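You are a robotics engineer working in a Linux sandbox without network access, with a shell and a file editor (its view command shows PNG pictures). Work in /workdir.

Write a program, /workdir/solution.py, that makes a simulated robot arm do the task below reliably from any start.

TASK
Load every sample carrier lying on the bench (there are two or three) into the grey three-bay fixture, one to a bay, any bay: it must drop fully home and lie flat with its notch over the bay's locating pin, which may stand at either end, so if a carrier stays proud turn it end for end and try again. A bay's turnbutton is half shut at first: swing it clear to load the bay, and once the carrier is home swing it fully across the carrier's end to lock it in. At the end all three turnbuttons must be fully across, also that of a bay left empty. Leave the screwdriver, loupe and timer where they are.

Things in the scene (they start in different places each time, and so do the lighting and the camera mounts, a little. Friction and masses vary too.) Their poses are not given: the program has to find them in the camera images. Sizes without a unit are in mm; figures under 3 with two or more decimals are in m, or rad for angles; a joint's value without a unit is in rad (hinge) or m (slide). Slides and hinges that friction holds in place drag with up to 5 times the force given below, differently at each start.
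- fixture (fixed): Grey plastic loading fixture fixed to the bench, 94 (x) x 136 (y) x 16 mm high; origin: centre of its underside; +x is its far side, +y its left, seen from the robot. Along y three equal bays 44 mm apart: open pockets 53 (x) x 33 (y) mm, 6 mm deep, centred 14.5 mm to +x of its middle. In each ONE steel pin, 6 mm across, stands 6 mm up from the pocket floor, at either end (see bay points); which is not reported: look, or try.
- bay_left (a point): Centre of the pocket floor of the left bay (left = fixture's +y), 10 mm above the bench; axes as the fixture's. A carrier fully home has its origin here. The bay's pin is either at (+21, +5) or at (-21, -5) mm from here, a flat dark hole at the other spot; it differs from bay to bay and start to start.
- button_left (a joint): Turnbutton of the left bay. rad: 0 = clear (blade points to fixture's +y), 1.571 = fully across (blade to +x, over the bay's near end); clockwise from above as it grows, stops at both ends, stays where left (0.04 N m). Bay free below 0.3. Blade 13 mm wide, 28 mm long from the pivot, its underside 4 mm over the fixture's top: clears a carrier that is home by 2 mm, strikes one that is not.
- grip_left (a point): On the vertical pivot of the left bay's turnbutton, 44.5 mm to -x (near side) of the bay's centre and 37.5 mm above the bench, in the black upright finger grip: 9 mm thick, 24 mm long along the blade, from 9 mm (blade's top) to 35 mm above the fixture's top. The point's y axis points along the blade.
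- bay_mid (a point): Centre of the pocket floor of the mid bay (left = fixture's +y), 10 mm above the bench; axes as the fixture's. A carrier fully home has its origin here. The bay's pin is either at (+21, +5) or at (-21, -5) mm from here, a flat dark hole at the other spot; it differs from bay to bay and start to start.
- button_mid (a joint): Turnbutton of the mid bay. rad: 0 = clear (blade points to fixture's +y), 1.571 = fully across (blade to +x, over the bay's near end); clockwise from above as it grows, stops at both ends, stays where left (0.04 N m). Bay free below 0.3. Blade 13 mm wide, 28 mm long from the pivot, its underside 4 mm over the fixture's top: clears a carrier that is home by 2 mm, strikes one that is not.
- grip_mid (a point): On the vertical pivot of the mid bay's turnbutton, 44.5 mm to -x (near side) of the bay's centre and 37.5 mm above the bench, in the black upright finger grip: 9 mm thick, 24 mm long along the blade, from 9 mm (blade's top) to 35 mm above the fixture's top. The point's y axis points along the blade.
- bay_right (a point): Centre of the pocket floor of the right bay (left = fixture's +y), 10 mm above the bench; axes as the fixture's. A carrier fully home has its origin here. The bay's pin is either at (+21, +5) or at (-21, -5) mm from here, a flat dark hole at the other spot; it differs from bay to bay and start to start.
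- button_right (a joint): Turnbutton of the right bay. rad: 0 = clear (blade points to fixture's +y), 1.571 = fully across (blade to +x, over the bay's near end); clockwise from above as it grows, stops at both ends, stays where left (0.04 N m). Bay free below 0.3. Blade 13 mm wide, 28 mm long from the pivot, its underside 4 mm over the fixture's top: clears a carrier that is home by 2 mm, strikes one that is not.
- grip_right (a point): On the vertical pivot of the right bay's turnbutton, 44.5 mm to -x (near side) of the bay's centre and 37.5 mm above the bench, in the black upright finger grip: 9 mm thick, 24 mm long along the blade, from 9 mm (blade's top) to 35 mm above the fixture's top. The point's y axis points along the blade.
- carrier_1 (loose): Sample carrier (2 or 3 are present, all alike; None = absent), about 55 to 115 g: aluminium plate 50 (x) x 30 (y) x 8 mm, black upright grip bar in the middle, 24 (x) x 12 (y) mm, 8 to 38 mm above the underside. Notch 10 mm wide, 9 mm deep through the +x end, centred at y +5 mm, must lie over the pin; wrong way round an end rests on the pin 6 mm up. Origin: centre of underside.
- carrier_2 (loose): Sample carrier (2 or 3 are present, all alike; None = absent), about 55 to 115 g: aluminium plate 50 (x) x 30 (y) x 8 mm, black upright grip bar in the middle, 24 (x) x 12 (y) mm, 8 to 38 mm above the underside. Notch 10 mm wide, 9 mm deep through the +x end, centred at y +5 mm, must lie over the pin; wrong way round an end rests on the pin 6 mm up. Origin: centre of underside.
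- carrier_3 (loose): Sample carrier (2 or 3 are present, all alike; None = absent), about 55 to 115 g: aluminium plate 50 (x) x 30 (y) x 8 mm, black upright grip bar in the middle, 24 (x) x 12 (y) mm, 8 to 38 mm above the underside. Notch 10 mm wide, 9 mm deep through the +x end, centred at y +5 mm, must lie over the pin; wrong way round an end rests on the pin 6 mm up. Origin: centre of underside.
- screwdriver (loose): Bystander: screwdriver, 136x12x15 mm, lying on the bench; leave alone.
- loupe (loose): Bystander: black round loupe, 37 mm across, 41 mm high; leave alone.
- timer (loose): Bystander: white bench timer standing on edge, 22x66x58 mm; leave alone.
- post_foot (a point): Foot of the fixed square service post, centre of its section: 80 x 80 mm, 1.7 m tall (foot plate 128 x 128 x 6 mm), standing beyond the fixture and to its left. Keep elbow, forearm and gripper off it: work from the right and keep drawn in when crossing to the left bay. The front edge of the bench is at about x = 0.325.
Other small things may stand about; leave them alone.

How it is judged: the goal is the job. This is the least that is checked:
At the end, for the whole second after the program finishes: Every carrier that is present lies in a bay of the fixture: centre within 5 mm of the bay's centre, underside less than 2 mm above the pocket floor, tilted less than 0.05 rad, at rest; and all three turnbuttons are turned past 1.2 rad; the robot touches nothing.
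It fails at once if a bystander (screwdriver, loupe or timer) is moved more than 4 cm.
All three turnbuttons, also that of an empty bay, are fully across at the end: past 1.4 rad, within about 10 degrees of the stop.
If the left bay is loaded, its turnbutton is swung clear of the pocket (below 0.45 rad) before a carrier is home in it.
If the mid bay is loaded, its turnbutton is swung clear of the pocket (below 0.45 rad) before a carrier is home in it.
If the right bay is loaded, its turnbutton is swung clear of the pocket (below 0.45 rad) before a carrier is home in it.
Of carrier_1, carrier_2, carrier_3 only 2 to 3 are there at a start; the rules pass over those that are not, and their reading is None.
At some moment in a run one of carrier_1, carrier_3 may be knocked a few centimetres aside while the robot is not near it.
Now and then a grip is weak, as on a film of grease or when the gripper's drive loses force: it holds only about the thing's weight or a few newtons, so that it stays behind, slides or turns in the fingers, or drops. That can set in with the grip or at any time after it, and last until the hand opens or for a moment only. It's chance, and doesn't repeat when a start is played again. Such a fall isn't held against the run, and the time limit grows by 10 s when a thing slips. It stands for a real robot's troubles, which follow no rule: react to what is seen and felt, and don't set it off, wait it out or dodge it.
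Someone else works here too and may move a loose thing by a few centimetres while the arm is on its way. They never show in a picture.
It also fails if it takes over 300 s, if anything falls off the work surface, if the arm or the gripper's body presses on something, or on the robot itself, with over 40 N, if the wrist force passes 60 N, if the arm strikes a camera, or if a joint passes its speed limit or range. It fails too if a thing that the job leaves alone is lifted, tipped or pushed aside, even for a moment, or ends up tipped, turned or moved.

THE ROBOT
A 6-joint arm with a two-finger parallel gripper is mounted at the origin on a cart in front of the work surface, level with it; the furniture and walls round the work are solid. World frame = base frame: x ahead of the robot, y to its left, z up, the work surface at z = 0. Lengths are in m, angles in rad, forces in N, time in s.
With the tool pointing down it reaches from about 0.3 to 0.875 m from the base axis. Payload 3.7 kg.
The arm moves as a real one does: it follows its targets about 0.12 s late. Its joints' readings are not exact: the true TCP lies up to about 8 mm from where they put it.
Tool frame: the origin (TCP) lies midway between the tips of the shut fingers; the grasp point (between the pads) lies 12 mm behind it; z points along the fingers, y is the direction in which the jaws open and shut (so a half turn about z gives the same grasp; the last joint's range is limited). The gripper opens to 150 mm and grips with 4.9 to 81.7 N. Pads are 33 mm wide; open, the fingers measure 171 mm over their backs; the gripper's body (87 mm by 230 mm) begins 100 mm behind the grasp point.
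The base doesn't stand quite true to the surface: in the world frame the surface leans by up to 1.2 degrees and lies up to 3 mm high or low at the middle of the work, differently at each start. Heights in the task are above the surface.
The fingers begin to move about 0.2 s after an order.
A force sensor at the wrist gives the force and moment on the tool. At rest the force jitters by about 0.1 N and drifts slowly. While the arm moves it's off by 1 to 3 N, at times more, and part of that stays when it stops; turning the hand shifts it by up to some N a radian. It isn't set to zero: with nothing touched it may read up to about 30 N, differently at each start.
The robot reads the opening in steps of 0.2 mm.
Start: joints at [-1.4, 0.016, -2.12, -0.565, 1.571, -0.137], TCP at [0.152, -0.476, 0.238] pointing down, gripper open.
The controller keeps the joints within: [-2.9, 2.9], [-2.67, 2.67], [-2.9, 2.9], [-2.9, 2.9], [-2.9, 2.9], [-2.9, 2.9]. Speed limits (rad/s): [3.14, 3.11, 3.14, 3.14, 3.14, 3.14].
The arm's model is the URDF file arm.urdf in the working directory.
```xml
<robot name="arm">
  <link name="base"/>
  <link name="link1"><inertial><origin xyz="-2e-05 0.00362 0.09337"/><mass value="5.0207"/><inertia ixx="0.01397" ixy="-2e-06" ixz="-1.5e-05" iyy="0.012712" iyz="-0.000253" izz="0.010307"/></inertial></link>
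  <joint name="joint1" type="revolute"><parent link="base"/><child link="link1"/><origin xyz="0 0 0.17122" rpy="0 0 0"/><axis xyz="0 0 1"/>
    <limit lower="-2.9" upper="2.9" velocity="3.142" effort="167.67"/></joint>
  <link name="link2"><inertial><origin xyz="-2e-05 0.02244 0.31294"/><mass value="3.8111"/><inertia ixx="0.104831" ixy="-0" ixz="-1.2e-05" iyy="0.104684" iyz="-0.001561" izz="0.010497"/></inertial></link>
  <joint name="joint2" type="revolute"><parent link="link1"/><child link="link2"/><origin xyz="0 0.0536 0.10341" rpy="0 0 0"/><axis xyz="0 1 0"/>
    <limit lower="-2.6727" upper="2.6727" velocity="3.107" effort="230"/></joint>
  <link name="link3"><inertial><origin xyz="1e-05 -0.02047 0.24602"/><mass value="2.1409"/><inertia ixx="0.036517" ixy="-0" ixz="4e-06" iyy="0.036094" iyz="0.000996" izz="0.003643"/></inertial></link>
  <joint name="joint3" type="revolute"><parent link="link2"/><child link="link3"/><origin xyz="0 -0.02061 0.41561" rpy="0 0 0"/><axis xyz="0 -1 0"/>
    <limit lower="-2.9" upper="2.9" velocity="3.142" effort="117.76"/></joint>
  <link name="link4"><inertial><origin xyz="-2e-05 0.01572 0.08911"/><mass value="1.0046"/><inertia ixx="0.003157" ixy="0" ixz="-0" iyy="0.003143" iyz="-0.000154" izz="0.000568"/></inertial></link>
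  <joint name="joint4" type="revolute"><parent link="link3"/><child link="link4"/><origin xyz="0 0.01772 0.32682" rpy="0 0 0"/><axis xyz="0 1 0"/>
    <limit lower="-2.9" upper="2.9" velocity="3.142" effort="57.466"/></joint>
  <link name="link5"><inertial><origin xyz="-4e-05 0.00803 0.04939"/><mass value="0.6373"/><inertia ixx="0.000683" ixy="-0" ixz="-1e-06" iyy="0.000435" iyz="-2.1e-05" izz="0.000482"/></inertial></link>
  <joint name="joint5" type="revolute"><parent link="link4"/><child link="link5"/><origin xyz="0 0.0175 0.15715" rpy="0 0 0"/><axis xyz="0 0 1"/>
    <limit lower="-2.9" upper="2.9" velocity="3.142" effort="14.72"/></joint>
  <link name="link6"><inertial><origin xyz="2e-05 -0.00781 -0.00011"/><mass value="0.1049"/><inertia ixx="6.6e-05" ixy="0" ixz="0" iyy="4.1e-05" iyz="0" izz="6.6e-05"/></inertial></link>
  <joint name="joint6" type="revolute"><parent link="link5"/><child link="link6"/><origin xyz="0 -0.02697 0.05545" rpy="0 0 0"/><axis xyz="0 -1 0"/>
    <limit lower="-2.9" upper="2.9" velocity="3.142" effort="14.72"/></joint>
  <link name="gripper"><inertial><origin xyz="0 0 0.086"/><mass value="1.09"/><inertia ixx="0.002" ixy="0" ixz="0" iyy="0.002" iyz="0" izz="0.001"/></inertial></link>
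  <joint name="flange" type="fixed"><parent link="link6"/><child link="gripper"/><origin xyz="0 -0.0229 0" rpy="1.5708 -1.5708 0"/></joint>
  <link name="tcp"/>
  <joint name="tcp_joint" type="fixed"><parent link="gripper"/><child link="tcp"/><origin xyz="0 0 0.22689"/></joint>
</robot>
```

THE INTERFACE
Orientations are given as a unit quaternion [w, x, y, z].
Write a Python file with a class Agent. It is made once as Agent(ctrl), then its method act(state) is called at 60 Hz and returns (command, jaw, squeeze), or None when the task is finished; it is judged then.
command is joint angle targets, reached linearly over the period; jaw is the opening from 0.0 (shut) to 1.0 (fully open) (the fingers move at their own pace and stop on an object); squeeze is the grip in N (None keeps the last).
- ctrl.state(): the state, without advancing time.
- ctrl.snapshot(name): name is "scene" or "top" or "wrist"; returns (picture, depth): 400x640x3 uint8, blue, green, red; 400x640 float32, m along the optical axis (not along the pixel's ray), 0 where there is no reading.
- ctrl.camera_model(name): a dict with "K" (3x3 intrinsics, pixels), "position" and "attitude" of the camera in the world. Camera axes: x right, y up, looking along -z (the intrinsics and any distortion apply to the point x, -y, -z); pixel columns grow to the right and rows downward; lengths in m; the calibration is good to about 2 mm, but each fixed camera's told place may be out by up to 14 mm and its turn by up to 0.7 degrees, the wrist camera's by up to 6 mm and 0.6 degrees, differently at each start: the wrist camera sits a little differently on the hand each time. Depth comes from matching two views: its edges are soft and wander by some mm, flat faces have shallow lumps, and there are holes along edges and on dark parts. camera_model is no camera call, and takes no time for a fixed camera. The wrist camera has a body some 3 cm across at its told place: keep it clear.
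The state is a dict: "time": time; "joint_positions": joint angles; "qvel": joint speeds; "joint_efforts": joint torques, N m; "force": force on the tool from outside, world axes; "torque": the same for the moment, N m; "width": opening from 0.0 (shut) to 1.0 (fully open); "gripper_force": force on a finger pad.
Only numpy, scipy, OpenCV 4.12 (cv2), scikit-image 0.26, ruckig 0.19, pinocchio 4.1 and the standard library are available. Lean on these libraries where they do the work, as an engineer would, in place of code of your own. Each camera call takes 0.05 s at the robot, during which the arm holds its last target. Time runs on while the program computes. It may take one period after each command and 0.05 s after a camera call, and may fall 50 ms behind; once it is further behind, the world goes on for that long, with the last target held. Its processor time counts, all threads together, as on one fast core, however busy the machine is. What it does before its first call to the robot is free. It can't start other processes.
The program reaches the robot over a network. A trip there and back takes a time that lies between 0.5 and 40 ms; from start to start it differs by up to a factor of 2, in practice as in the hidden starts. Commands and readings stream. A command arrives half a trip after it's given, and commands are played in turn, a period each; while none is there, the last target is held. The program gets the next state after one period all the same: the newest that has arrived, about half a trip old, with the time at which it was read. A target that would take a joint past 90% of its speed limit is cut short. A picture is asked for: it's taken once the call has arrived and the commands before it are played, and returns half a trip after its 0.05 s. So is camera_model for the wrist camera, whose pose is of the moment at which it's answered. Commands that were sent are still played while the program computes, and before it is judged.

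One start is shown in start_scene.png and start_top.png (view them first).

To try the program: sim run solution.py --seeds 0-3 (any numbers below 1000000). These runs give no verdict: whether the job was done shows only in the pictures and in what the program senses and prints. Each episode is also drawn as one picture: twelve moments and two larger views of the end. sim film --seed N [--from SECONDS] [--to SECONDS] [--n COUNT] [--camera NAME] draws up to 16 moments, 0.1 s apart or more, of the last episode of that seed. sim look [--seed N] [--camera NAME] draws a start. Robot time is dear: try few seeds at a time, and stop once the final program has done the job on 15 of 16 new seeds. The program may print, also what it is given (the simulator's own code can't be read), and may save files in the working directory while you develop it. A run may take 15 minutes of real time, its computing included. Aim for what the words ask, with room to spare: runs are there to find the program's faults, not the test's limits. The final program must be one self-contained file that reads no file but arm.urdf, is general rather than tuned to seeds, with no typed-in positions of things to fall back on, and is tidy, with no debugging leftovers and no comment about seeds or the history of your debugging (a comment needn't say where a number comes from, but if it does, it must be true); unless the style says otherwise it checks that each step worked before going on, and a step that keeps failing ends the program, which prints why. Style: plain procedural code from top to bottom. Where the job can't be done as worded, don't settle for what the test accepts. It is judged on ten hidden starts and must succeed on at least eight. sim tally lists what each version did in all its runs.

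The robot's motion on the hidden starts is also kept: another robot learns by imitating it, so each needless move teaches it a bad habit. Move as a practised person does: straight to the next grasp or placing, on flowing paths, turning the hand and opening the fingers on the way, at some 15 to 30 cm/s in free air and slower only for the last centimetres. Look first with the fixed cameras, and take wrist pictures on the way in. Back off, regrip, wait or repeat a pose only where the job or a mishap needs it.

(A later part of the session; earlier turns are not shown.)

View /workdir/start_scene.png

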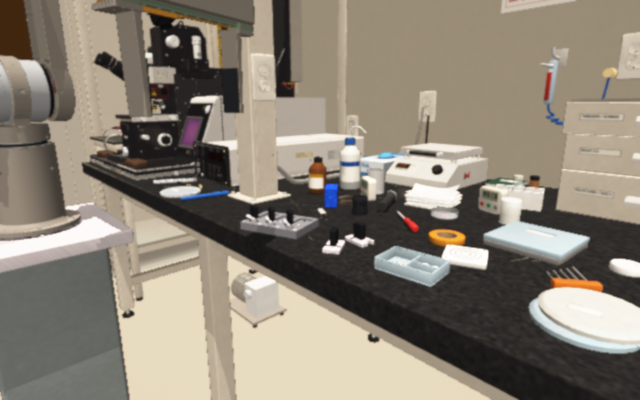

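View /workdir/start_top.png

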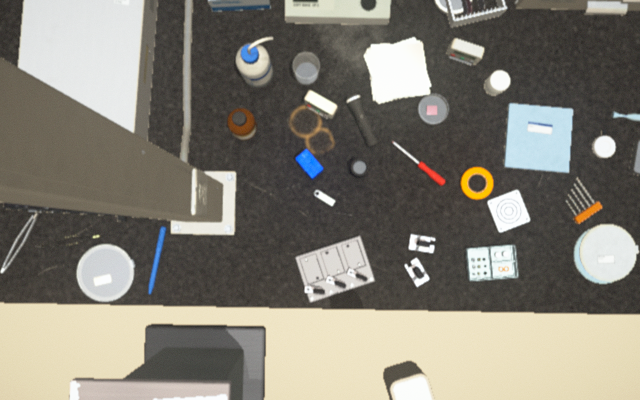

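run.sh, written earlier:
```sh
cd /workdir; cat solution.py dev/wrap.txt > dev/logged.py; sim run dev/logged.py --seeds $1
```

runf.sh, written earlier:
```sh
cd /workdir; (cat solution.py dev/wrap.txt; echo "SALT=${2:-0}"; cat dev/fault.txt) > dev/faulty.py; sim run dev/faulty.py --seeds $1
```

```bash
cd /workdir && cat -n solution.py | sed -n 1,400p
```

```bash
cd /workdir && cat -n solution.py | sed -n '401,$p'; cat dev/ed.py dev/run.sh dev/runf.sh dev/fault.txt
```

```text
     1	"""Load the sample carriers into the three-bay fixture and lock the turnbuttons.
     2	
     3	The job is the generator `job` at the bottom; every `yield` is one control period.
     4	Places are given in the fixture's frame, whose z = 0 is the bench. Hand angles ("yaw") are
     5	those of the tool's x axis in that frame and stay near [-pi, 0], well inside the last joint's range.
     6	"""
     7	from itertools import product
     8	from types import SimpleNamespace
     9	
    10	import cv2
    11	import numpy as np
    12	import pinocchio as pin
    13	from ruckig import InputParameter, OutputParameter, Result, Ruckig, Synchronization
    14	from scipy.interpolate import CubicHermiteSpline
    15	from scipy.optimize import least_squares, linear_sum_assignment
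    16	from skimage.feature import peak_local_max
    17	
    18	cv2.setNumThreads(1)
    19	
    20	MM = 1e-3
    21	PERIOD = 1 / 60
    22	CAMERA_CALL = 0.05
    23	FULL_OPENING = 150 * MM
    24	
    25	# The parts.
    26	BAY_NAMES = ("left", "mid", "right")
    27	BAYS = np.array([[14.5, 44, 10], [14.5, 0, 10], [14.5, -44, 10]]) * MM
    28	PIVOTS = (BAYS + np.array([-44.5, 0, 0]) * MM) * [1, 1, 0]
    29	FAR_SPOT = np.array([21, 5, 0]) * MM
    30	BENCH_EDGE = 0.325
    31	FIXTURE_HALF_SIZE = np.array([47, 68]) * MM
    32	FIXTURE_TOP = 16 * MM
    33	BUTTON_TOP = 51 * MM
    34	BUTTON_THICKNESS = 9 * MM
    35	PLATE_TOP = 8 * MM
    36	BAR_TOP = 38 * MM
    37	BAR_THICKNESS = 12 * MM
    38	CLEAR, ACROSS = 0.0, np.pi / 2
    39	LOCKED = ACROSS + 0.02  # lightly against the stop
    40	
    41	# How the hand works on them.
    42	BUTTON_GRIP_HEIGHT = 33 * MM
    43	BAR_GRIP_HEIGHT = 18 * MM
    44	ASKEW_GRIP_HEIGHT = 25 * MM
    45	ASKEW = 3 * MM  # a carrier standing higher than this is not flat on the bench
    46	BUTTON_HOVER = 66 * MM
    47	CARRY_HEIGHT = 78 * MM
    48	SURVEY_HEIGHT = 120 * MM
    49	BUTTON_OPENING = 22 * MM
    50	BAR_OPENING = 26 * MM
    51	BUTTON_SQUEEZE, BAR_SQUEEZE = 25.0, 18.0
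    52	FAST, DESCENT, SLOW = 0.22, 0.15, 0.02
    53	TOUCH_FORCE = 5.0
    54	PROUD = 2.5 * MM  # a carrier stopped higher than this above the floor is not home
    55	GIVE_RATE = 0.15 * MM  # per second and newton above TOUCH_FORCE
    56	POST_CLEARANCE = 130 * MM
    57	TRIES = 5
    58	DISTINCT = 0.04  # relative drop of brightness over one pixel that makes an edge
    59	
    60	# Speed, acceleration and jerk: of the hand's x, y, yaw and two leans, and of its height.
    61	ACROSS_LIMITS = [FAST, FAST, 2.2, 0.2, 0.2], [0.9, 0.9, 8, 1, 1], [7, 7, 60, 10, 10]
    62	UPWARD_LIMITS = [FAST], [1.0], [8]
    63	GENTLE_JERK = 2.0  # a brisker stop makes the hand sway sideways by a millimetre
    64	
    65	FLIP = np.diag([1.0, -1.0, -1.0, 1.0])
    66	MODEL = pin.buildModelFromUrdf("arm.urdf")
    67	DATA = MODEL.createData()
    68	TCP = MODEL.getFrameId("tcp")
    69	
    70	
    71	class Failure(Exception):
    72	    """A step that cannot be completed; the message says why."""
    73	
    74	
    75	class Dropped(Exception):
    76	    """The fingers have shut on nothing while carrying."""
    77	
    78	
    79	# ---------------------------------------------------------------- geometry
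    80	
    81	def rigid(xyz=(0, 0, 0), rotvec=(0, 0, 0)):
    82	    pose = np.eye(4)
    83	    pose[:3, :3] = pin.exp3(np.array(rotvec, float))
    84	    pose[:3, 3] = xyz
    85	    return pose
    86	
    87	
    88	def turned(xyz, yaw):
    89	    return rigid(xyz, (0, 0, yaw))
    90	
    91	
    92	def yaw_of(pose):
    93	    return np.arctan2(pose[1, 0], pose[0, 0])
    94	
    95	
    96	def nearest_half_turn(yaw, to):
    97	    return yaw - np.pi * np.round((yaw - to) / np.pi)
    98	
    99	
   100	def button_yaw(angle):
   101	    """The hand's yaw that holds a turnbutton at an angle, with the blade pointing away from the camera."""
   102	    return -np.pi / 2 - angle
   103	
   104	
   105	def place_of(frame, pose):
   106	    """A pose as (x, y, z, yaw) in a frame."""
   107	    local = np.linalg.inv(frame) @ pose
   108	    return np.r_[local[:3, 3], yaw_of(local)]
   109	
   110	
   111	def over_fixture(point, margin):
   112	    return np.all(np.abs(point[:2]) < FIXTURE_HALF_SIZE + margin)
   113	
   114	
   115	def apply(pose, points):
   116	    return (points.reshape(-1, 3) @ pose[:3, :3].T + pose[:3, 3]).reshape(points.shape)
   117	
   118	
   119	def grid(xs, ys, zs):
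   120	    """All combinations of coordinates given in mm, as points in m."""
   121	    return np.array(list(product(xs, ys, zs)), float) * MM
   122	
   123	
   124	def forward(q):
   125	    pin.framesForwardKinematics(MODEL, DATA, q)
   126	    return DATA.oMf[TCP].homogeneous
   127	
   128	
   129	def inverse(pose, q):
   130	    for _ in range(2):
   131	        now = forward(q)
   132	        error = np.r_[pose[:3, 3] - now[:3, 3], pin.log3(pose[:3, :3] @ now[:3, :3].T)]
   133	        jacobian = pin.computeFrameJacobian(MODEL, DATA, q, TCP, pin.LOCAL_WORLD_ALIGNED)
   134	        q = q + np.linalg.solve(jacobian, error)
   135	    return q
   136	
   137	
   138	# ---------------------------------------------------------------- edge models
   139	# An edge model is an array [sample, (point, tangent, direction of the darker side), xyz].
   140	
   141	def edge(start, end, dark_side, count):
   142	    start, end = np.array(start, float), np.array(end, float)
   143	    tangent = (end - start) / np.linalg.norm(end - start)
   144	    return np.array([[point * MM, tangent, dark_side] for point in np.linspace(start, end, count)])
   145	
   146	
   147	def rectangle(half_x, half_y, z, spacing):
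   148	    x, y = half_x - 2, half_y - 2
   149	    return np.vstack([side for s in (1, -1) for side in (
   150	        edge((s * half_x, -y, z), (s * half_x, y, z), (s, 0, 0), round(2 * y / spacing)),
   151	        edge((-x, s * half_y, z), (x, s * half_y, z), (0, s, 0), round(2 * x / spacing)))])
   152	
   153	
   154	def either_way(edges):
   155	    """The same edges, for a background that may be lighter or darker."""
   156	    return np.vstack([edges, edges * [[1], [1], [-1]]])
   157	
   158	
   159	def finger_edges():
   160	    """Outlines of the fully open fingers and their pads in the tool frame, measured in wrist pictures."""
   161	    outer = np.vstack([edge((15.39, 85.16, -3), (14.96, 87.11, -85), (-1, 0, 0), 30),
   162	                       edge((15.39, 80.5, 0), (15.39, 84.5, 0), (0, 0, -1), 6)])
   163	    pad = np.vstack([edge((14.65, 77.95, -8), (14.09, 78.29, -62), (-1, 0, 0), 20),
   164	                     edge((11, 77.33, -67), (-10, 77.42, -66.72), (0, 0, 1), 15)])
   165	    pad_far_side = edge((-14.99, 74.97, -8), (-15.54, 75.25, -55), (1, 0, 0), 20)
   166	    mirror = [1, -1, 1]
   167	    edges = np.vstack([outer, pad, pad_far_side, either_way(outer * mirror), pad * mirror])
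   168	    edges[:, 0, 1] += 0.35 * MM  # their middle, as seen, lies this far beside the last joint's axis
   169	    return edges
   170	
   171	
   172	FINGER_EDGES = finger_edges()
   173	FIXTURE_EDGES = rectangle(47, 68, 16, 2.5)
   174	PLATE_EDGES = rectangle(25, 15, 8, 1.5)
   175	# The held carrier's end by the camera: the plate's sides and the rounded foot of the bar.
   176	HELD_EDGES = np.vstack([edge((15, s * 15, 8), (22, s * 15, 8), (0, s, 0), 7) for s in (1, -1)]
   177	                       + [edge((11.3, -3, 8), (11.3, 3, 8), (-1, 0, 0), 10)])
   178	# A turnbutton's rounded black grip as seen from the hand above it; origin on the pivot, x towards the camera.
   179	GRIP_EDGES = np.vstack([edge((-8, s * 4.5, 48), (8, s * 4.5, 48), (0, -s, 0), 12) for s in (1, -1)]
   180	                       + [edge((11.4, -1, 25), (11.4, 1, 25), (-1, 0, 0), 8)])
   181	BAR_CORNERS = grid((-12, 12), (-6, 6), (8, 38))
   182	NOTCH = grid((19, 20.5, 22), (3.5, 5, 6.5), (8,))
   183	BESIDE_NOTCH = grid((18, 19.5, 21), (-10, -8, -6, -4), (8,))
   184	HELD_CORNERS = grid((-26, 26), (-16, 16), (0, 10))
   185	FINGER_CORNERS = grid((-16.5, 16.5), (0, 12), (-110, 0))
   186	BODY_CORNERS = np.vstack([grid((-40, 18), (-115, 115), (-110,)), grid((-40, 27), (-115, 115), (-135,))])
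   187	
   188	
   189	# ---------------------------------------------------------------- pictures
   190	
   191	def camera_pose(model):
   192	    w, x, y, z = model["attitude"]
   193	    pose = rigid(model["position"])
   194	    pose[:3, :3] = pin.Quaternion(w, x, y, z).matrix()
   195	    return pose @ FLIP
   196	
   197	
   198	def make_view(picture, depth, K, camera):
   199	    grey = cv2.cvtColor(picture, cv2.COLOR_BGR2GRAY).astype(np.float32)
   200	    return SimpleNamespace(grey=grey, depth=depth, K=K, camera=camera, world=np.linalg.inv(camera),
   201	                           hidden=np.zeros(grey.shape, np.uint8), slopes=None)
   202	
   203	
   204	def project(view, pose, points):
   205	    seen = apply(view.world @ pose, points)
   206	    return seen[..., :2] / seen[..., 2:] * view.K[0, 0] + view.K[:2, 2]
   207	
   208	
   209	def rays(view, pixels):
   210	    """Camera-frame directions through pixels, scaled to unit depth."""
   211	    return np.concatenate([(pixels - view.K[:2, 2]) / view.K[0, 0], np.ones_like(pixels[..., :1])], -1)
   212	
   213	
   214	def sample(image, pixels, outside=0):
   215	    points = np.array(pixels, np.float32, ndmin=3)
   216	    mode = cv2.INTER_NEAREST if image.dtype == np.uint8 else cv2.INTER_LINEAR
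   217	    values = cv2.remap(image, points, None, mode, borderValue=outside)
   218	    return values.reshape(pixels.shape[:-1] + image.shape[2:])
   219	
   220	
   221	def cover(mask, view, pose, corners, margin):
   222	    """Mark the outline of a convex body in a mask, grown by a margin in pixels."""
   223	    hull = cv2.convexHull(project(view, pose, corners).round().astype(np.int32))
   224	    cv2.fillConvexPoly(mask, hull, 1)
   225	    cv2.polylines(mask, [hull], True, 1, 2 * margin)
   226	    return mask
   227	
   228	
   229	def wrist_view(robot):
   230	    """Take a wrist picture, also on the move, and mask the hand in it."""
   231	    before = robot.ctrl.state()
   232	    picture, depth = robot.ctrl.snapshot("wrist")
   233	    after = robot.ctrl.state()
   234	    joints = CubicHermiteSpline(*([s[key] for s in (before, after)] for key in ("time", "joint_positions", "qvel")))
   235	    hand = forward(joints(max(after["time"] - CAMERA_CALL, before["time"])))
   236	    view = make_view(picture, depth, robot.wrist_K, hand @ robot.mount)
   237	    view.hand = hand
   238	    finger = FINGER_CORNERS + [0, after["width"] * FULL_OPENING / 2, 0]
   239	    for corners in (finger, finger * [1, -1, 1], BODY_CORNERS):
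   240	        cover(view.hidden, view, hand, corners, 3)
   241	    return view
   242	
   243	
   244	def cloud(view, frame, step):
   245	    """Every step-th pixel's point in a frame, NaN where there is no reading or the hand is in the way."""
   246	    rows, columns = np.mgrid[:view.depth.shape[0]:step, :view.depth.shape[1]:step]
   247	    depth = view.depth[::step, ::step]
   248	    hidden = cv2.dilate(view.hidden, np.ones((7, 7), np.uint8))[::step, ::step]
   249	    depth = np.where((depth > 0) & (hidden == 0), depth, np.nan)
   250	    seen = rays(view, np.dstack([columns, rows]).astype(float)) * depth[..., None]
   251	    return apply(np.linalg.inv(frame) @ view.camera, seen)
   252	
   253	
   254	def bench_plane(view, frame, band):
   255	    """The frame, moved by less than band onto the bench as the depth picture shows it."""
   256	    points = cloud(view, frame, 8).reshape(-1, 3)
   257	    points = points[(np.abs(points[:, 2]) < band) & (np.linalg.norm(points[:, :2], axis=1) < 0.35)]
   258	    if len(points) < 100:
   259	        raise Failure("the bench is not in view")
   260	    terms = np.c_[points[:, :2], np.ones(len(points))]
   261	    plane = np.array([0, 0, np.median(points[:, 2])])
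   262	    for tolerance in (8 * MM, 5 * MM, 3 * MM, 2 * MM):
   263	        on_bench = np.abs(points[:, 2] - terms @ plane) < tolerance
   264	        plane = np.linalg.lstsq(terms[on_bench], points[on_bench, 2])[0]
   265	    return frame @ rigid((0, 0, plane[2]), (plane[1], -plane[0], 0))
   266	
   267	
   268	def levelled_cloud(view, frame):
   269	    """Points in the fixture's frame, with the depth's scale error taken out against the bench."""
   270	    seen = bench_plane(view, frame, 12 * MM)
   271	    eye, seen_eye = (apply(np.linalg.inv(f), view.camera[:3, 3]) for f in (frame, seen))
   272	    return eye + (cloud(view, seen, 2) - seen_eye) * eye[2] / seen_eye[2]
   273	
   274	
   275	def edges_in_view(view, pose, edges, hidden):
   276	    """The unhidden samples: model points, their pixels, and picture normals towards the darker side."""
   277	    points, tangents, dark = edges.transpose(1, 0, 2)
   278	    pixels = project(view, pose, points)
   279	    along = project(view, pose, points + tangents * MM) - pixels
   280	    normals = along[:, ::-1] * [1, -1] / np.linalg.norm(along, axis=1, keepdims=True)
   281	    normals *= np.sign(np.sum(normals * (project(view, pose, points + dark * MM) - pixels), 1, keepdims=True))
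   282	    free = sample(hidden, pixels, outside=1) == 0
   283	    return points[free], pixels[free], normals[free]
   284	
   285	
   286	def coarse_fit(view, pose, edges, shifts, yaws=(0.0,)):
   287	    """Among the given shifts and turns of a pose, the one whose edges lie best on those of the picture."""
   288	    if view.slopes is None:
   289	        smooth = cv2.GaussianBlur(cv2.log(view.grey + 10), (0, 0), 1.5)
   290	        view.slopes = np.dstack([cv2.Sobel(smooth, -1, 1, 0), cv2.Sobel(smooth, -1, 0, 1)])
   291	        view.slopes[view.hidden > 0] = 0
   292	    best_score, best = -np.inf, pose
   293	    for yaw in yaws:
   294	        trial = pose @ turned((0, 0, 0), yaw)
   295	        points, _, normals = edges_in_view(view, trial, edges, np.zeros_like(view.hidden))
   296	        if len(points) == 0:
   297	            continue
   298	        slopes = sample(view.slopes, project(view, trial, points + shifts[:, None]))
   299	        scores = np.clip(-np.einsum("spk,pk->sp", slopes, normals), 0, 1).sum(1)
   300	        if scores.max() > best_score:
   301	            best_score, best = scores.max(), trial @ rigid(shifts[scores.argmax()])
   302	    return best
   303	
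   304	
   305	def find_edges(view, pixels, normals, reach, innermost):
   306	    """The strongest or the innermost light-to-dark step within reach of each pixel, and whether it is distinct."""
   307	    steps = np.arange(-reach - 1, reach + 1.1, 0.5)
   308	    profile = sample(view.grey, pixels[:, None] + normals[:, None] * steps[:, None])
   309	    drop = profile[:, :-2] - profile[:, 2:]
   310	    peak = (drop[:, 1:-1] >= drop[:, :-2]) & (drop[:, 1:-1] >= drop[:, 2:])
   311	    strength = peak * drop[:, 1:-1] / (profile[:, 2:-2] + 10)
   312	    rows, best = np.arange(len(pixels)), (strength > DISTINCT if innermost else strength).argmax(1)
   313	    left, middle, right = (drop[rows, best + k] for k in range(3))
   314	    offset = steps[best + 2] + 0.25 * (left - right) / np.minimum(left - 2 * middle + right, -1e-3)
   315	    return pixels + normals * offset[:, None], strength[rows, best] > DISTINCT
   316	
   317	
   318	def fine_fit(view, pose, edges, spread, reaches, hidden=None, innermost=False):
   319	    """Refine a pose on the picture's edges; spread is its prior doubt (x, y, z, three angles).
   320	
   321	    Returns the pose and the number of samples that lie on an edge.
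   322	    """
   323	    def moved(u):
   324	        return pose @ rigid(*np.split(u * spread, 2))
   325	
   326	    def misses(u):
   327	        return np.sum((project(view, moved(u), points) - found) * normals, 1)
   328	
   329	    def costs(u, scale):
   330	        miss = misses(u) / scale
   331	        return np.r_[scale * np.sign(miss) * np.sqrt(np.log1p(miss ** 2)), u]
   332	
   333	    u = np.zeros(6)
   334	    for reach in reaches:
   335	        points, pixels, normals = edges_in_view(view, moved(u), edges, view.hidden if hidden is None else hidden)
   336	        if len(points) < 8:
   337	            return pose, 0
   338	        found, distinct = find_edges(view, pixels, normals, reach, innermost)
   339	        points, found, normals = points[distinct], found[distinct], normals[distinct]
   340	        u = least_squares(costs, u, method="lm", xtol=1e-3, ftol=1e-3, args=(reach / 3,)).x
   341	    return moved(u), int(np.sum(np.abs(misses(u)) < 0.8))
   342	
   343	
   344	# ---------------------------------------------------------------- finding things
   345	
   346	def calibrate_wrist(robot):
   347	    """Find where the wrist camera sits on the hand from the open fingers in its picture."""
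   348	    model = robot.ctrl.camera_model("wrist")
   349	    robot.wrist_K = model["K"]
   350	    robot.mount = np.linalg.inv(forward(robot.ctrl.state()["joint_positions"])) @ camera_pose(model)
   351	    view = wrist_view(robot)
   352	    view.hidden[:] = 0
   353	    span = np.arange(-9, 9.1, 1.5)
   354	    starts = [coarse_fit(view, view.hand, FINGER_EDGES[::3], grid(span, span, (z,))) for z in range(-7, 6, 3)]
   355	    fits = [fine_fit(view, start, FINGER_EDGES, [4 * MM] * 3 + [0.01] * 3, (3, 2, 1.5)) for start in starts]
   356	    hand, support = max(fits, key=lambda fit: fit[1])
   357	    if support < 80:
   358	        raise Failure("the fingers cannot be made out in the wrist picture")
   359	    robot.mount = np.linalg.inv(hand) @ view.camera
   360	
   361	
   362	def light_rectangles(view, height, length, width):
   363	    """Poses of the light patches of a given size that lie at a given height in the world."""
   364	    poses = []
   365	    bench = np.percentile(view.grey, 30)
   366	    for contrast in (2.0, 1.5, 2.7, 3.5):
   367	        light = (view.grey > contrast * bench).astype(np.uint8)
   368	        for contour in cv2.findContours(light, cv2.RETR_LIST, cv2.CHAIN_APPROX_SIMPLE)[0]:
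   369	            if len(contour) < 8:
   370	                continue
   371	            directions = rays(view, contour[:, 0].astype(float)) @ view.camera[:3, :3].T
   372	            outline = view.camera[:2, 3] + directions[:, :2] * (height - view.camera[2, 3]) / directions[:, 2:]
   373	            centre, sides, angle = cv2.minAreaRect(outline.astype(np.float32))
   374	            if sides[0] < sides[1]:
   375	                sides, angle = sides[::-1], angle + 90
   376	            fits = np.allclose(sides, (length, width), rtol=0.04, atol=5 * MM)
   377	            if fits and all(np.linalg.norm(known[:2, 3] - centre) > 20 * MM for known in poses):
   378	                poses.append(turned((*centre, 0), np.radians(angle)))
   379	    return poses
   380	
   381	
   382	def brightness(view, pose, points):
   383	    return np.log(sample(view.grey, project(view, pose, points)) + 10).mean()
   384	
   385	
   386	def read_button(view, frame, bay):
   387	    """A turnbutton's angle from its light blade and black grip, and the contrast between the two."""
   388	    blade, grip = grid((23, 26), (-4.5, 4.5), (25,)), grid((-10, -6, 6, 10), (-3, 3), (38, 49))
   389	    angles = np.arange(-0.2, 1.8, 0.04)
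   390	    poses = [frame @ turned(PIVOTS[bay], ACROSS - angle) for angle in angles]
   391	    contrast = np.array([brightness(view, pose, blade) - brightness(view, pose, grip) for pose in poses])
   392	    return angles[contrast > contrast.max() - 0.05].mean(), contrast.max()
   393	
   394	
   395	def hole_darkness(view, frame, spot):
   396	    """How much darker a spot is than the darker part of its surroundings; None if the hand hides it."""
   397	    around = np.linspace(0, 2 * np.pi, 12, endpoint=False)
   398	    ring = project(view, frame, spot + 5.5 * MM * np.c_[np.cos(around), np.sin(around), 0 * around])
   399	    if sample(view.hidden, ring, outside=1).any():
   400	        return None
```

```text
   401	    return np.log(np.percentile(sample(view.grey, ring), 30) + 10) - brightness(view, frame, spot[None])
   402	
   403	
   404	def fixture_from_above(view):
   405	    """The light slab of the fixture's size that has three turnbuttons along one side."""
   406	    frames = [pose @ turned((0, 0, 0), side) for pose in light_rectangles(view, FIXTURE_TOP, 136 * MM, 94 * MM)
   407	              for side in (np.pi / 2, -np.pi / 2)]
   408	    frames = [fine_fit(view, frame, FIXTURE_EDGES, [4 * MM] * 2 + [0, 0, 0, 0.05], (3, 1.5))[0] for frame in frames]
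   409	    contrasts = [min(read_button(view, frame, bay)[1] for bay in range(3)) for frame in frames]
   410	    if max(contrasts, default=0) < 0.4:
   411	        raise Failure("the fixture is not to be seen from above")
   412	    return frames[np.argmax(contrasts)]
   413	
   414	
   415	def carriers_from_above(view, frame, points):
   416	    """Carriers' (x, y, z, yaw): low dark spots in a light surround that has the plate's outline."""
   417	    log_grey = cv2.log(view.grey + 10)
   418	    darkness = cv2.GaussianBlur(log_grey, (0, 0), 5) - cv2.GaussianBlur(log_grey, (0, 0), 2)
   419	    ends, bar = grid((-21, 21), (-12, 12), (8,)), grid((-7, 0, 7), (-2, 2), (30,))
   420	    span = np.arange(-8, 8.1, 2)
   421	    carriers = []
   422	    for row, column in peak_local_max(darkness, min_distance=6, threshold_abs=0.24):
   423	        patch = points[row - 3:row + 4, column - 3:column + 4].reshape(-1, 3)
   424	        patch = patch[np.isfinite(patch[:, 2])]
   425	        if len(patch) == 0:
   426	            continue
   427	        x, y, height = np.median(patch, axis=0)
   428	        if not 8 * MM < height < 45 * MM or over_fixture((x, y), 5 * MM):
   429	            continue
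   430	        pose = coarse_fit(view, frame @ rigid((x, y, 0)), PLATE_EDGES[::3], grid(span, span, (0,)), np.arange(0, np.pi, 0.2))
   431	        pose, support = fine_fit(view, pose, PLATE_EDGES, [3 * MM] * 2 + [0, 0, 0, 0.1], (2.5, 1.5, 1.5))
   432	        carrier = place_of(frame, pose)
   433	        if (support >= 68 and brightness(view, pose, ends) - brightness(view, pose, bar) > 0.6
   434	                and all(np.linalg.norm(carrier[:2] - known[:2]) > 20 * MM for known in carriers)):
   435	            carriers.append(carrier)
   436	    return carriers
   437	
   438	
   439	def survey(robot):
   440	    """Find the fixture, its turnbuttons and pins, the carriers and the post with the top camera."""
   441	    model = robot.ctrl.camera_model("top")
   442	    view = make_view(*robot.ctrl.snapshot("top"), model["K"], camera_pose(model))
   443	    robot.frame = fixture_from_above(view)
   444	    robot.buttons = [read_button(view, robot.frame, bay)[0] for bay in range(3)]
   445	    robot.pin_is_far = [hole_darkness(view, robot.frame, bay + FAR_SPOT) < 0.2 for bay in BAYS]
   446	
   447	    points = cloud(view, bench_plane(view, robot.frame, 30 * MM), 1)
   448	    robot.loose = carriers_from_above(view, robot.frame, points)
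   449	    if len(robot.loose) not in (2, 3):
   450	        raise Failure(f"{len(robot.loose)} carriers seen from above instead of two or three")
   451	    tall = apply(robot.frame, points[::3, ::3].reshape(-1, 3))
   452	    robot.post = tall[(tall[:, 0] > BENCH_EDGE) & (tall[:, 2] > 0.3) & (tall[:, 2] < 0.6), :2]
   453	
   454	
   455	def locate_fixture(robot, view):
   456	    """Replace the top camera's rough pose of the fixture by the wrist camera's."""
   457	    frame = bench_plane(view, robot.frame, 30 * MM)
   458	    span = np.arange(-44, 44.1, 2)
   459	    frame = coarse_fit(view, frame, FIXTURE_EDGES[::2], grid(span, span, (0,)))
   460	    frame, support = fine_fit(view, frame, FIXTURE_EDGES, [3 * MM] * 3 + [0, 0, 0.02], (6, 4, 2, 1.5), innermost=True)
   461	    if support < 50:
   462	        raise Failure("the fixture cannot be made out in the wrist picture")
   463	    robot.frame = frame
   464	
   465	
   466	def track_fixture(robot, view):
   467	    """Touch up the fixture's pose for the arm's present posture, as the arm's error changes with it."""
   468	    spread = [1 * MM, 1 * MM, 0.5 * MM, 0, 0, 0.002]
   469	    frame, support = fine_fit(view, robot.frame, FIXTURE_EDGES, spread, (5, 3, 1.5), innermost=True)
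   470	    print("track", support, np.round((np.linalg.inv(robot.frame) @ frame)[:3, 3] / MM, 1))
   471	    if support >= 40:
   472	        robot.frame = frame
   473	
   474	
   475	def track_button(robot, view, bay):
   476	    """Touch up the fixture's place and a turnbutton's angle from its grip between the open fingers."""
   477	    pose = robot.frame @ turned(PIVOTS[bay], button_yaw(robot.buttons[bay]))
   478	    pose, support = fine_fit(view, pose, GRIP_EDGES, [1.5 * MM, 1.5 * MM, 0, 0, 0, 0.15], (6, 3, 1.5))
   479	    print("button", support, np.round(((np.linalg.inv(robot.frame) @ pose)[:3, 3] - PIVOTS[bay]) / MM, 1))
   480	    if support >= 18:
   481	        pose = np.linalg.inv(robot.frame) @ pose
   482	        robot.frame = robot.frame @ rigid(pose[:3, 3] - PIVOTS[bay])
   483	        robot.buttons[bay] = nearest_half_turn(-np.pi / 2 - yaw_of(pose), robot.buttons[bay])
   484	
   485	
   486	def read_pins(robot, view):
   487	    """Correct the pins' ends wherever a picture of the empty fixture shows a far spot plainly."""
   488	    for bay in range(3):
   489	        darkness = hole_darkness(view, robot.frame, BAYS[bay] + FAR_SPOT)
   490	        if darkness is not None and not 0.1 < darkness < 0.4:
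   491	            robot.pin_is_far[bay] = darkness < 0.2
   492	
   493	
   494	def find_bars(points):
   495	    """Carriers' grip bars in a levelled cloud, each as the carrier's (x, y, z, yaw)."""
   496	    high = (points[..., 2] > 31 * MM) & (points[..., 2] < 75 * MM)
   497	    for pivot in PIVOTS:
   498	        high[high] = np.linalg.norm(points[high][:, :2] - pivot[:2], axis=1) > 18 * MM
   499	    count, labels = cv2.connectedComponents(cv2.dilate(high.astype(np.uint8), np.ones((3, 3), np.uint8)))
   500	    bars = []
   501	    for label in range(1, count):
   502	        blob = points[high & (labels == label)]
   503	        if len(blob) < 25:
   504	            continue
   505	        blob = blob[blob[:, 2] > np.percentile(blob[:, 2], 75) - 5 * MM]
   506	        centre, sides, _ = cv2.minAreaRect(blob[:, :2].astype(np.float32))
   507	        if 12 * MM < max(sides) < 36 * MM and min(sides) < 23 * MM:
   508	            spread = np.cov(blob[:, :2].T)
   509	            yaw = np.arctan2(2 * spread[0, 1], spread[0, 0] - spread[1, 1]) / 2
   510	            bars.append(np.r_[centre, np.percentile(blob[:, 2], 65) - BAR_TOP, yaw])
   511	    return bars
   512	
   513	
   514	def fit_carrier(robot, view, bar):
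   515	    """A carrier's (x, y, z, yaw) from its plate's outline; None if there is no plate under the bar."""
   516	    if bar[2] > ASKEW and (over_fixture(bar, 20 * MM) or bar[2] < PLATE_TOP):
   517	        return bar  # it lies on the fixture or on another plate, against which its own does not stand out
   518	    span = np.arange(-8, 8.1, 2)
   519	    pose = robot.frame @ turned((*bar[:2], 0), bar[3])
   520	    pose = coarse_fit(view, pose, PLATE_EDGES[::2], grid(span, span, (0,)), np.arange(-0.6, 0.61, 0.12))
   521	    hidden = cover(view.hidden.copy(), view, pose, BAR_CORNERS, 2)
   522	    pose, support = fine_fit(view, pose, PLATE_EDGES, [3 * MM] * 2 + [0, 0, 0, 0.1], (3, 1.5), hidden)
   523	    return place_of(robot.frame, pose) if support >= 25 else None
   524	
   525	
   526	def spot_carrier(robot, view, reach):
   527	    """Update the loose carriers from a wrist picture; tell whether it shows the first of them."""
   528	    bars = [bar for bar in find_bars(levelled_cloud(view, robot.frame))
   529	            if all(np.linalg.norm(bar[:2] - BAYS[bay, :2]) > 10 * MM for bay in robot.loaded)]
   530	    distances = np.array([[np.linalg.norm(bar[:2] - known[:2]) for bar in bars] for known in robot.loose])
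   531	    seen = False
   532	    for known, bar in zip(*linear_sum_assignment(np.minimum(distances, reach))):
   533	        if known == 0 and distances[known, bar] < reach:
   534	            carrier = fit_carrier(robot, view, bars[bar])
   535	            if carrier is not None:
   536	                robot.loose[0], seen = carrier, True
   537	        elif distances[known, bar] < reach:
   538	            robot.loose[known][:2] = bars[bar][:2]
   539	    return seen
   540	
   541	
   542	def depth_beyond(view, pose, points):
   543	    """How far below some points of a pose the depth picture puts what it sees there."""
   544	    eye = apply(np.linalg.inv(pose), view.camera[:3, 3])
   545	    expected = apply(view.world @ pose, points)[:, 2]
   546	    depth = sample(view.depth, project(view, pose, points).round())
   547	    return np.median(np.where(depth > 0, depth / expected - 1, np.inf)) * (eye[2] - points[0, 2])
   548	
   549	
   550	def read_grasp(view):
   551	    """Where a freshly gripped carrier sits in the hand, and whether its notch faces the camera."""
   552	    upright = view.hand @ FLIP
   553	    pose = upright @ rigid((0, 0, -BAR_GRIP_HEIGHT))
   554	    pose, support = fine_fit(view, pose, HELD_EDGES, [3 * MM, 0.5 * MM, 0, 0, 0, 0], (7, 3, 1.5))
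   555	    darkness = brightness(view, pose, BESIDE_NOTCH) - brightness(view, pose, NOTCH)
   556	    print("grasp", support, np.round(apply(np.linalg.inv(upright), pose[:3, 3]) / MM, 1), round(darkness, 2))
   557	    return SimpleNamespace(offset=apply(np.linalg.inv(upright), pose[:3, 3]), notch_ahead=darkness > 0.3,
   558	                           depth_error=depth_beyond(view, pose, BESIDE_NOTCH), slipped=False)
   559	
   560	
   561	def check_grasp(view, grasp):
   562	    """Bring a grasp up to date from a picture of the carrier in the air."""
   563	    upright = view.hand @ FLIP
   564	    pose = upright @ rigid(grasp.offset)
   565	    sag = depth_beyond(view, pose, BESIDE_NOTCH) - grasp.depth_error
   566	    if 2 * MM < abs(sag) < 25 * MM:
   567	        print(f"The carrier has slipped {sag / MM:.0f} mm in the fingers.")
   568	        grasp.slipped = True
   569	        pose = pose @ rigid((0, 0, -sag))
   570	    pose, support = fine_fit(view, pose, HELD_EDGES, [3 * MM, 0, 0, 0, 0, 0], (7, 3, 1.5))
   571	    print("sag", round(sag / MM, 1), np.round((apply(np.linalg.inv(upright), pose[:3, 3]) - grasp.offset) / MM, 1))
   572	    grasp.offset = apply(np.linalg.inv(upright), pose[:3, 3])
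   573	
   574	
   575	def notch_shows(view, grasp):
   576	    """Whether the camera sees down through the notch of a carrier held well up in the air."""
   577	    return depth_beyond(view, view.hand @ FLIP @ rigid(grasp.offset), NOTCH) - grasp.depth_error > 8 * MM
   578	
   579	
   580	def lies_home(view, frame, bay):
   581	    """Tell from the heights of its bar and of its nearer end whether a carrier lies on a bay's floor."""
   582	    x, y, z = np.moveaxis(levelled_cloud(view, frame) - BAYS[bay], -1, 0)
   583	    towards = np.sign(apply(np.linalg.inv(frame), view.camera[:3, 3])[0] - BAYS[bay, 0])
   584	    bar = z[(np.abs(x) < 9 * MM) & (np.abs(y) < 4 * MM) & (z > 25 * MM)]
   585	    end = z[(np.abs(x * towards - 20 * MM) < 3 * MM) & (np.abs(y * towards + 7 * MM) < 5 * MM)]
   586	    return (min(len(bar), len(end)) >= 5 and abs(np.median(bar) - BAR_TOP) < 2 * MM
   587	            and abs(np.median(end) - PLATE_TOP) < 2.5 * MM)
   588	
   589	
   590	# ---------------------------------------------------------------- moving
   591	
   592	def make_axes(position, speed, acceleration, jerk):
   593	    axes = SimpleNamespace(planner=Ruckig(len(position), PERIOD), now=InputParameter(len(position)),
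   594	                           next=OutputParameter(len(position)), time_left=0.0)
   595	    axes.now.current_position = axes.now.target_position = position
   596	    axes.now.max_velocity, axes.now.max_acceleration, axes.now.max_jerk = speed, acceleration, jerk
   597	    axes.now.synchronization = Synchronization.Phase
   598	    return axes
   599	
   600	
   601	def start_motion(robot):
   602	    """Plan the hand's height apart from its place, yaw and lean, so that the two can overlap."""
   603	    robot.q = robot.state["joint_positions"]
   604	    hand = forward(robot.q)
   605	    robot.across = make_axes([*hand[:2, 3], yaw_of(hand), 0, 0], *ACROSS_LIMITS)
   606	    robot.upward = make_axes([hand[2, 3]], *UPWARD_LIMITS)
   607	    robot.give, robot.free_force = np.zeros(3), None
   608	
   609	
   610	def update_give(robot):
   611	    """While robot.free_force is set, let the hand yield to forces beyond it; otherwise ease back."""
   612	    if robot.free_force is None:
   613	        robot.give *= 0.95
   614	    else:
   615	        force = robot.state["force"] - robot.free_force
   616	        robot.give += GIVE_RATE * PERIOD * (force - np.clip(force, -TOUCH_FORCE, TOUCH_FORCE))
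   617	
   618	
   619	def tick(robot):
   620	    for axes in (robot.across, robot.upward):
   621	        finished = axes.planner.update(axes.now, axes.next) == Result.Finished
   622	        axes.next.pass_to_input(axes.now)
   623	        axes.time_left = 0.0 if finished else axes.next.trajectory.duration - axes.next.time
   624	    x, y, yaw, lean_x, lean_y = robot.across.now.current_position
   625	    update_give(robot)
   626	    place = np.r_[x, y, robot.upward.now.current_position] + robot.give
   627	    pose = rigid(place, (lean_x, lean_y, 0)) @ turned((0, 0, 0), yaw) @ FLIP
   628	    robot.q = inverse(pose, robot.q)
   629	    yield robot.q, robot.opening / FULL_OPENING, robot.squeeze
   630	    if robot.holding and gap(robot) < BAR_THICKNESS / 2:
   631	        raise Dropped
   632	
   633	
   634	def wait(robot, seconds):
   635	    for _ in range(round(seconds / PERIOD)):
   636	        yield from tick(robot)
   637	
   638	
   639	def aim_across(robot, point, yaw):
   640	    """Head for the spot above a point, with the hand square to the bench."""
   641	    lean = np.cross([0, 0, 1], robot.frame[:3, 2])
   642	    robot.across.now.target_position = [*apply(robot.frame, point)[:2], yaw_of(robot.frame) + yaw, *lean[:2]]
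   643	    robot.across.time_left = np.inf
   644	
   645	
   646	def aim_height(robot, point, height, speed=FAST, end_speed=0.0, gently=False):
   647	    """Head for a height above the bench at a point."""
   648	    robot.upward.now.target_position = [apply(robot.frame, np.r_[point[:2], height])[2]]
   649	    robot.upward.now.target_velocity = [end_speed]
   650	    robot.upward.now.max_velocity = [speed]
   651	    robot.upward.now.max_jerk = [GENTLE_JERK] if gently else UPWARD_LIMITS[2]
   652	    robot.upward.time_left = np.inf
   653	
   654	
   655	def hand_pose(robot):
   656	    """The measured pose of the hand in the fixture's frame."""
   657	    return np.linalg.inv(robot.frame) @ forward(robot.state["joint_positions"])
   658	
   659	
   660	def commanded_point(robot):
< truncated lines 261-292 >
   693	        yield from tick(robot)
   694	    aim_height(robot, point, point[2], speed=DESCENT)
   695	    while robot.upward.time_left > 0.1:
   696	        yield from tick(robot)
   697	
   698	
   699	def close_fingers(robot, squeeze):
   700	    """Close until the fingers stop; return the gap between them."""
   701	    robot.opening, robot.squeeze = 0.0, squeeze
   702	    gaps = [np.inf] * 3
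   703	    for _ in range(90):
   704	        yield from tick(robot)
   705	        gaps.append(gap(robot))
   706	        if gaps[-4] - gaps[-1] < 0.3 * MM and (robot.state["gripper_force"] > 0.5 or gaps[-1] < 2 * MM):
   707	            break
   708	    return gap(robot)
   709	
   710	
   711	def open_fingers(robot, opening, enough):
   712	    """Open until the gap is wide enough; return the gap the fingers had just before they began to move."""
   713	    robot.opening, robot.holding = opening, False
   714	    yield from wait(robot, 0.15)
   715	    closed = gap(robot)
   716	    for _ in range(60):
   717	        if gap(robot) > enough:
   718	            break
   719	        yield from tick(robot)
   720	    return closed
   721	
   722	
   723	def feel_around(robot):
   724	    """Slide the hand in small circles, pressing lightly, so that a carrier caught on a rim slips in."""
   725	    for phase in np.linspace(0, 1, round(1.2 / PERIOD)):
   726	        robot.give = np.sqrt(4 * phase * (1 - phase)) * MM * np.r_[
   727	            2 * np.cos(4 * np.pi * phase), 2 * np.sin(4 * np.pi * phase), -1]
   728	        yield from tick(robot)
   729	
   730	
   731	def stop_sinking(robot):
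   732	    """Take the height command back to where the lagging arm is."""
   733	    robot.upward = make_axes([forward(robot.state["joint_positions"])[2, 3]], *UPWARD_LIMITS)
   734	
   735	
   736	def sink(robot, extra_ticks=0):
   737	    """Follow the planned descent to its end, or until the hand meets something."""
   738	    forces = [robot.state["force"][2]]
   739	    while robot.upward.time_left > PERIOD or extra_ticks > 0:
   740	        extra_ticks -= robot.upward.time_left <= PERIOD
   741	        yield from tick(robot)
   742	        forces.append(robot.state["force"][2])
   743	        if forces[-1] - np.median(forces[-20:]) > TOUCH_FORCE:
   744	            stop_sinking(robot)
   745	            return
   746	
   747	
   748	def descend_towards(robot, point, margin):
   749	    """Come down briskly and reach a margin above a point at the slow speed."""
   750	    aim_height(robot, point, point[2] + margin, speed=DESCENT, end_speed=-SLOW, gently=True)
   751	    yield from sink(robot)
   752	
   753	
   754	def lower_until_touch(robot, point):
   755	    """Lower the hand slowly to just past a point; return how far above it the hand was stopped."""
   756	    aim_height(robot, point, point[2] - 1 * MM, speed=SLOW)
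   757	    yield from sink(robot, extra_ticks=10)
   758	    return hand_pose(robot)[2, 3] - point[2]
   759	
   760	
   761	# ---------------------------------------------------------------- the steps of the job
   762	
   763	def approach_fixture(robot, bay):
   764	    """Move in towards a turnbutton and take the close look that fixes the fixture's pose."""
   765	    robot.opening = BUTTON_OPENING
   766	    yield from travel(robot, PIVOTS[bay], button_yaw(robot.buttons[bay]), SURVEY_HEIGHT, lead=0.1, speed=0.09)
   767	    view = wrist_view(robot)
   768	    locate_fixture(robot, view)
   769	    read_pins(robot, view)
   770	
   771	
   772	def swing_button(robot, bay, angle):
   773	    """Take a turnbutton by its grip and swing it to an angle; the fingers' gap shows if it followed."""
   774	    grip = PIVOTS[bay] + [0, 0, BUTTON_GRIP_HEIGHT]
   775	    robot.opening = BUTTON_OPENING
   776	    for _ in range(TRIES):
   777	        yaw = button_yaw(robot.buttons[bay])
   778	        yield from travel(robot, grip, yaw, BUTTON_HOVER, lead=0.3)
   779	        yield from come_down(robot, grip, yaw, BUTTON_TOP + 8 * MM)
   780	        robot.opening, robot.squeeze = 0.0, BUTTON_SQUEEZE
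   781	        yield from wait(robot, 0.1)
   782	        track_button(robot, wrist_view(robot), bay)  # the fingers take 0.2 s to start moving
   783	        aim_across(robot, grip, button_yaw(robot.buttons[bay]))
   784	        robot.free_force = robot.state["force"].copy()
   785	        if (yield from close_fingers(robot, BUTTON_SQUEEZE)) > BUTTON_THICKNESS / 2:
   786	            aim_across(robot, grip, button_yaw(angle))
   787	            while robot.across.time_left > 0:
   788	                yield from tick(robot)
   789	        last_gap = yield from open_fingers(robot, BUTTON_OPENING, enough=BUTTON_THICKNESS + 1.5 * MM)
   790	        robot.free_force = None
   791	        if abs(last_gap - BUTTON_THICKNESS) < 1.5 * MM:
   792	            robot.buttons[bay] = angle
   793	            return
   794	        print(f"The {BAY_NAMES[bay]} turnbutton did not follow the hand; taking it again.")
   795	        yield from rise(robot, CARRY_HEIGHT)
   796	        robot.buttons[bay] = np.clip(read_button(wrist_view(robot), robot.frame, bay)[0], CLEAR, ACROSS)
   797	    raise Failure(f"the {BAY_NAMES[bay]} turnbutton will not turn")
   798	
   799	
   800	def rise(robot, height):
   801	    aim_height(robot, commanded_point(robot), height)
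   802	    while max(robot.upward.time_left, robot.across.time_left) > 0:
   803	        yield from tick(robot)
   804	
   805	
   806	def go_over_carrier(robot):
   807	    """Move above the first of the loose carriers and find it afresh; return the hand's yaw and the picture."""
   808	    robot.opening = BAR_OPENING
   809	    yaw = nearest_half_turn(robot.loose[0][3], -np.pi / 2)
   810	    height, reach = CARRY_HEIGHT, 60 * MM
   811	    for _ in range(TRIES):
   812	        expected = robot.loose[0]
   813	        yield from travel(robot, expected[:3], yaw, height, lead=0.12)
   814	        if height > CARRY_HEIGHT:
   815	            yield from rise(robot, height)
   816	        view = wrist_view(robot)
   817	        if not spot_carrier(robot, view, reach):
   818	            height, reach = height + 35 * MM, reach + 40 * MM
   819	            continue
   820	        carrier = robot.loose[0]
   821	        yaw = nearest_half_turn(carrier[3], np.clip(yaw, -np.pi + 1.2, -1.2))
   822	        if carrier[2] < ASKEW or np.linalg.norm(carrier[:2] - expected[:2]) < 5 * MM:
   823	            return yaw, view
   824	        height = CARRY_HEIGHT + carrier[2]
   825	    raise Failure("a carrier is not to be found standing on the bench or the fixture")
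   826	
   827	
   828	def grip_bar(robot, yaw):
   829	    """Grip the carrier below the hand, feeling the way down if it lies askew; tell whether that worked."""
   830	    carrier = robot.loose[0]
   831	    askew = carrier[2] > ASKEW
   832	    grip = carrier[:3] + [0, 0, ASKEW_GRIP_HEIGHT if askew else BAR_GRIP_HEIGHT]
   833	    gate = max(carrier[2] + BAR_TOP, BUTTON_TOP) + 8 * MM
   834	    yield from come_down(robot, np.r_[grip[:2], gate] if askew else grip, yaw, gate)
   835	    if askew:
   836	        yield from lower_until_touch(robot, grip)
   837	    robot.holding = abs((yield from close_fingers(robot, BAR_SQUEEZE)) - BAR_THICKNESS) < 2 * MM
   838	    return robot.holding
   839	
   840	
   841	def set_down(robot, spot, yaw):
   842	    """Stand a carrier that was picked up askew on the bench, where it settles flat."""
   843	    point = np.r_[spot[:2], ASKEW_GRIP_HEIGHT]
   844	    yield from travel(robot, point, yaw, CARRY_HEIGHT + 12 * MM, lead=0.2)
   845	    yield from descend_towards(robot, point, 16 * MM)
   846	    yield from lower_until_touch(robot, point - [0, 0, 2 * MM])
   847	
   848	
   849	def seat_of(robot, bay, grasp):
   850	    """The hand's point and yaw that put the held carrier home with its notch over the pin."""
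   851	    yaw = 0.0 if grasp.notch_ahead == robot.pin_is_far[bay] else -np.pi
   852	    return BAYS[bay] - apply(turned((0, 0, 0), yaw), grasp.offset), yaw
   853	
   854	
   855	def carry(robot, bay, grasp):
   856	    """Bring the held carrier over a bay, the right way round."""
   857	    for _ in range(2):
   858	        seat, yaw = seat_of(robot, bay, grasp)
   859	        yield from travel(robot, seat, yaw, seat[2] + 50 * MM, lead=0.12)
   860	        view = wrist_view(robot)
   861	        check_grasp(view, grasp)
   862	        if not grasp.slipped:
   863	            grasp.notch_ahead = notch_shows(view, grasp)
   864	        if seat_of(robot, bay, grasp)[1] == yaw:
   865	            return
   866	
   867	
   868	def insert(robot, bay, grasp):
   869	    """Lower the held carrier into a bay, lining it up on the way; return how proud it stands."""
   870	    seat, yaw = seat_of(robot, bay, grasp)
   871	    aim_across(robot, seat, yaw)
   872	    yield from descend_towards(robot, seat, 13 * MM)
   873	    view = wrist_view(robot)
   874	    check_grasp(view, grasp)
   875	    seat = seat_of(robot, bay, grasp)[0]
   876	    cover(view.hidden, view, view.hand @ FLIP @ rigid(grasp.offset), HELD_CORNERS, 3)
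   877	    track_fixture(robot, view)
   878	    aim_across(robot, seat, yaw)
   879	    proud = yield from lower_until_touch(robot, seat)
   880	    if proud > PROUD:
   881	        print("The carrier has caught on the way in; feeling for the pocket.")
   882	        yield from feel_around(robot)
   883	        proud = yield from lower_until_touch(robot, seat)
   884	    print("proud", round(proud / MM, 1))
   885	    return proud
   886	
   887	
   888	def place(robot, bay):
   889	    """Put the freshly gripped carrier into a bay, turning it end for end if it stays proud."""
   890	    grasp = read_grasp(wrist_view(robot))
   891	    for last in (False, False, True):
   892	        yield from carry(robot, bay, grasp)
   893	        proud = yield from insert(robot, bay, grasp)
   894	        if proud <= PROUD or grasp.slipped or last:
   895	            return
   896	        print(f"The carrier stands {proud / MM:.0f} mm proud of the {BAY_NAMES[bay]} bay; turning it end for end.")
   897	        robot.pin_is_far[bay] = not robot.pin_is_far[bay]
   898	
   899	
   900	def let_go(robot):
   901	    """Open the fingers and note that the carrier in work is somewhere under the hand."""
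   902	    hand = hand_pose(robot)
   903	    robot.loose[0] = np.r_[hand[:2, 3], 0, yaw_of(hand)]
   904	    yield from open_fingers(robot, BAR_OPENING, enough=BAR_THICKNESS + 8 * MM)
   905	
   906	
   907	def load_bay(robot, bay):
   908	    """Bring the nearest loose carrier into a bay and see that it lies home."""
   909	    here = commanded_point(robot)
   910	    robot.loose.sort(key=lambda carrier: np.linalg.norm(carrier[:2] - here[:2]))
   911	    free_spot = robot.loose[0]
   912	    for _ in range(2 * TRIES):
   913	        yaw, view = yield from go_over_carrier(robot)
   914	        askew = robot.loose[0][2] > ASKEW
   915	        if askew and lies_home(view, robot.frame, bay):
   916	            break
   917	        if not askew:
   918	            free_spot = robot.loose[0]
   919	        try:
   920	            if not (yield from grip_bar(robot, yaw)):
   921	                print("The fingers did not close on the grip bar; taking it again.")
   922	                yield from let_go(robot)
   923	            elif askew:
   924	                yield from set_down(robot, free_spot, yaw)
   925	                yield from let_go(robot)
   926	            else:
   927	                yield from place(robot, bay)
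   928	                yield from let_go(robot)
   929	                if lies_home(wrist_view(robot), robot.frame, bay):
   930	                    break
   931	                print(f"The carrier is not home in the {BAY_NAMES[bay]} bay; taking it again.")
   932	        except Dropped:
   933	            print("The carrier has slipped out of the fingers; looking for it.")
   934	            hand = hand_pose(robot)
   935	            stop_sinking(robot)
   936	            aim_height(robot, hand[:3, 3], CARRY_HEIGHT)
   937	            robot.across.now.target_position = robot.across.now.current_position
   938	            yield from let_go(robot)
   939	    else:
   940	        raise Failure(f"no carrier will go home in the {BAY_NAMES[bay]} bay")
   941	    robot.loose.pop(0)
   942	    robot.loaded.append(bay)
   943	
   944	
   945	def job(robot):
   946	    calibrate_wrist(robot)
   947	    survey(robot)
   948	    start_motion(robot)
   949	    bays = range(3 - len(robot.loose), 3)  # with two carriers the left bay, next to the post, stays empty
   950	    yield from approach_fixture(robot, 0)
   951	    for bay in range(3):
   952	        yield from swing_button(robot, bay, CLEAR if bay in bays else LOCKED)
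   953	    for bay in bays:
   954	        yield from load_bay(robot, bay)
   955	    for bay in reversed(bays):
   956	        yield from swing_button(robot, bay, LOCKED)
   957	    yield from rise(robot, SURVEY_HEIGHT)
   958	    print(f"Done: {len(bays)} carriers are home and all turnbuttons are across.")
   959	
   960	
   961	class Agent:
   962	    def __init__(self, ctrl):
   963	        self.robot = SimpleNamespace(ctrl=ctrl, state=None, opening=FULL_OPENING, squeeze=BUTTON_SQUEEZE,
   964	                                     holding=False, loaded=[])
   965	        self.job = job(self.robot)
   966	
   967	    def act(self, state):
   968	        self.robot.state = state
   969	        try:
   970	            return next(self.job, None)
   971	        except Failure as failure:
   972	            print(f"Stopped: {failure}.")
   973	            return None
s=open('solution.py').read()
def rep(a,b):
    global s
    assert s.count(a)==1,(a,s.count(a));s=s.replace(a,b)
def block(a,b,new):
    global s
    i=s.index(a);j=s.index(b,i);s=s[:i]+new+s[j:]
def save(): open('solution.py','w').write(s)
cd /workdir; cat solution.py dev/wrap.txt > dev/logged.py; sim run dev/logged.py --seeds $1
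cd /workdir; (cat solution.py dev/wrap.txt; echo "SALT=${2:-0}"; cat dev/fault.txt) > dev/faulty.py; sim run dev/faulty.py --seeds $1

_A2=Agent
class Agent(_A2):
    """dev only: emulate slips by opening the fingers a little at chosen moments"""
    def __init__(s,c):
        super().__init__(c);s.n=0;s.t=0;s.was=False;s.left=0;s.plan=None
    def act(s,st):
        r=super().act(st)
        if r is None:return r
        if s.plan is None:
            k=int(s.c.models['top']['position'][0]*1e6);g=np.random.default_rng(k+SALT)
            s.plan={1:(g.uniform(0,2.0),g.choice([30,30,4])),4:(g.uniform(0,2.0),g.choice([30,4,5]))};print(s.plan)
        h=s.robot.holding
        if h and not s.was:s.n+=1;s.t=0
        s.was=h;s.t+=1
        if h and s.n in s.plan and s.t==int(s.plan[s.n][0]*60)+1:s.left=s.plan[s.n][1];print('FAULT',s.left,np.round(hand_pose(s.robot)[:3,3]*1e3))
        if s.left>0:
            s.left-=1
            if h:r=(r[0],13.5/150,r[2])
        return r
```

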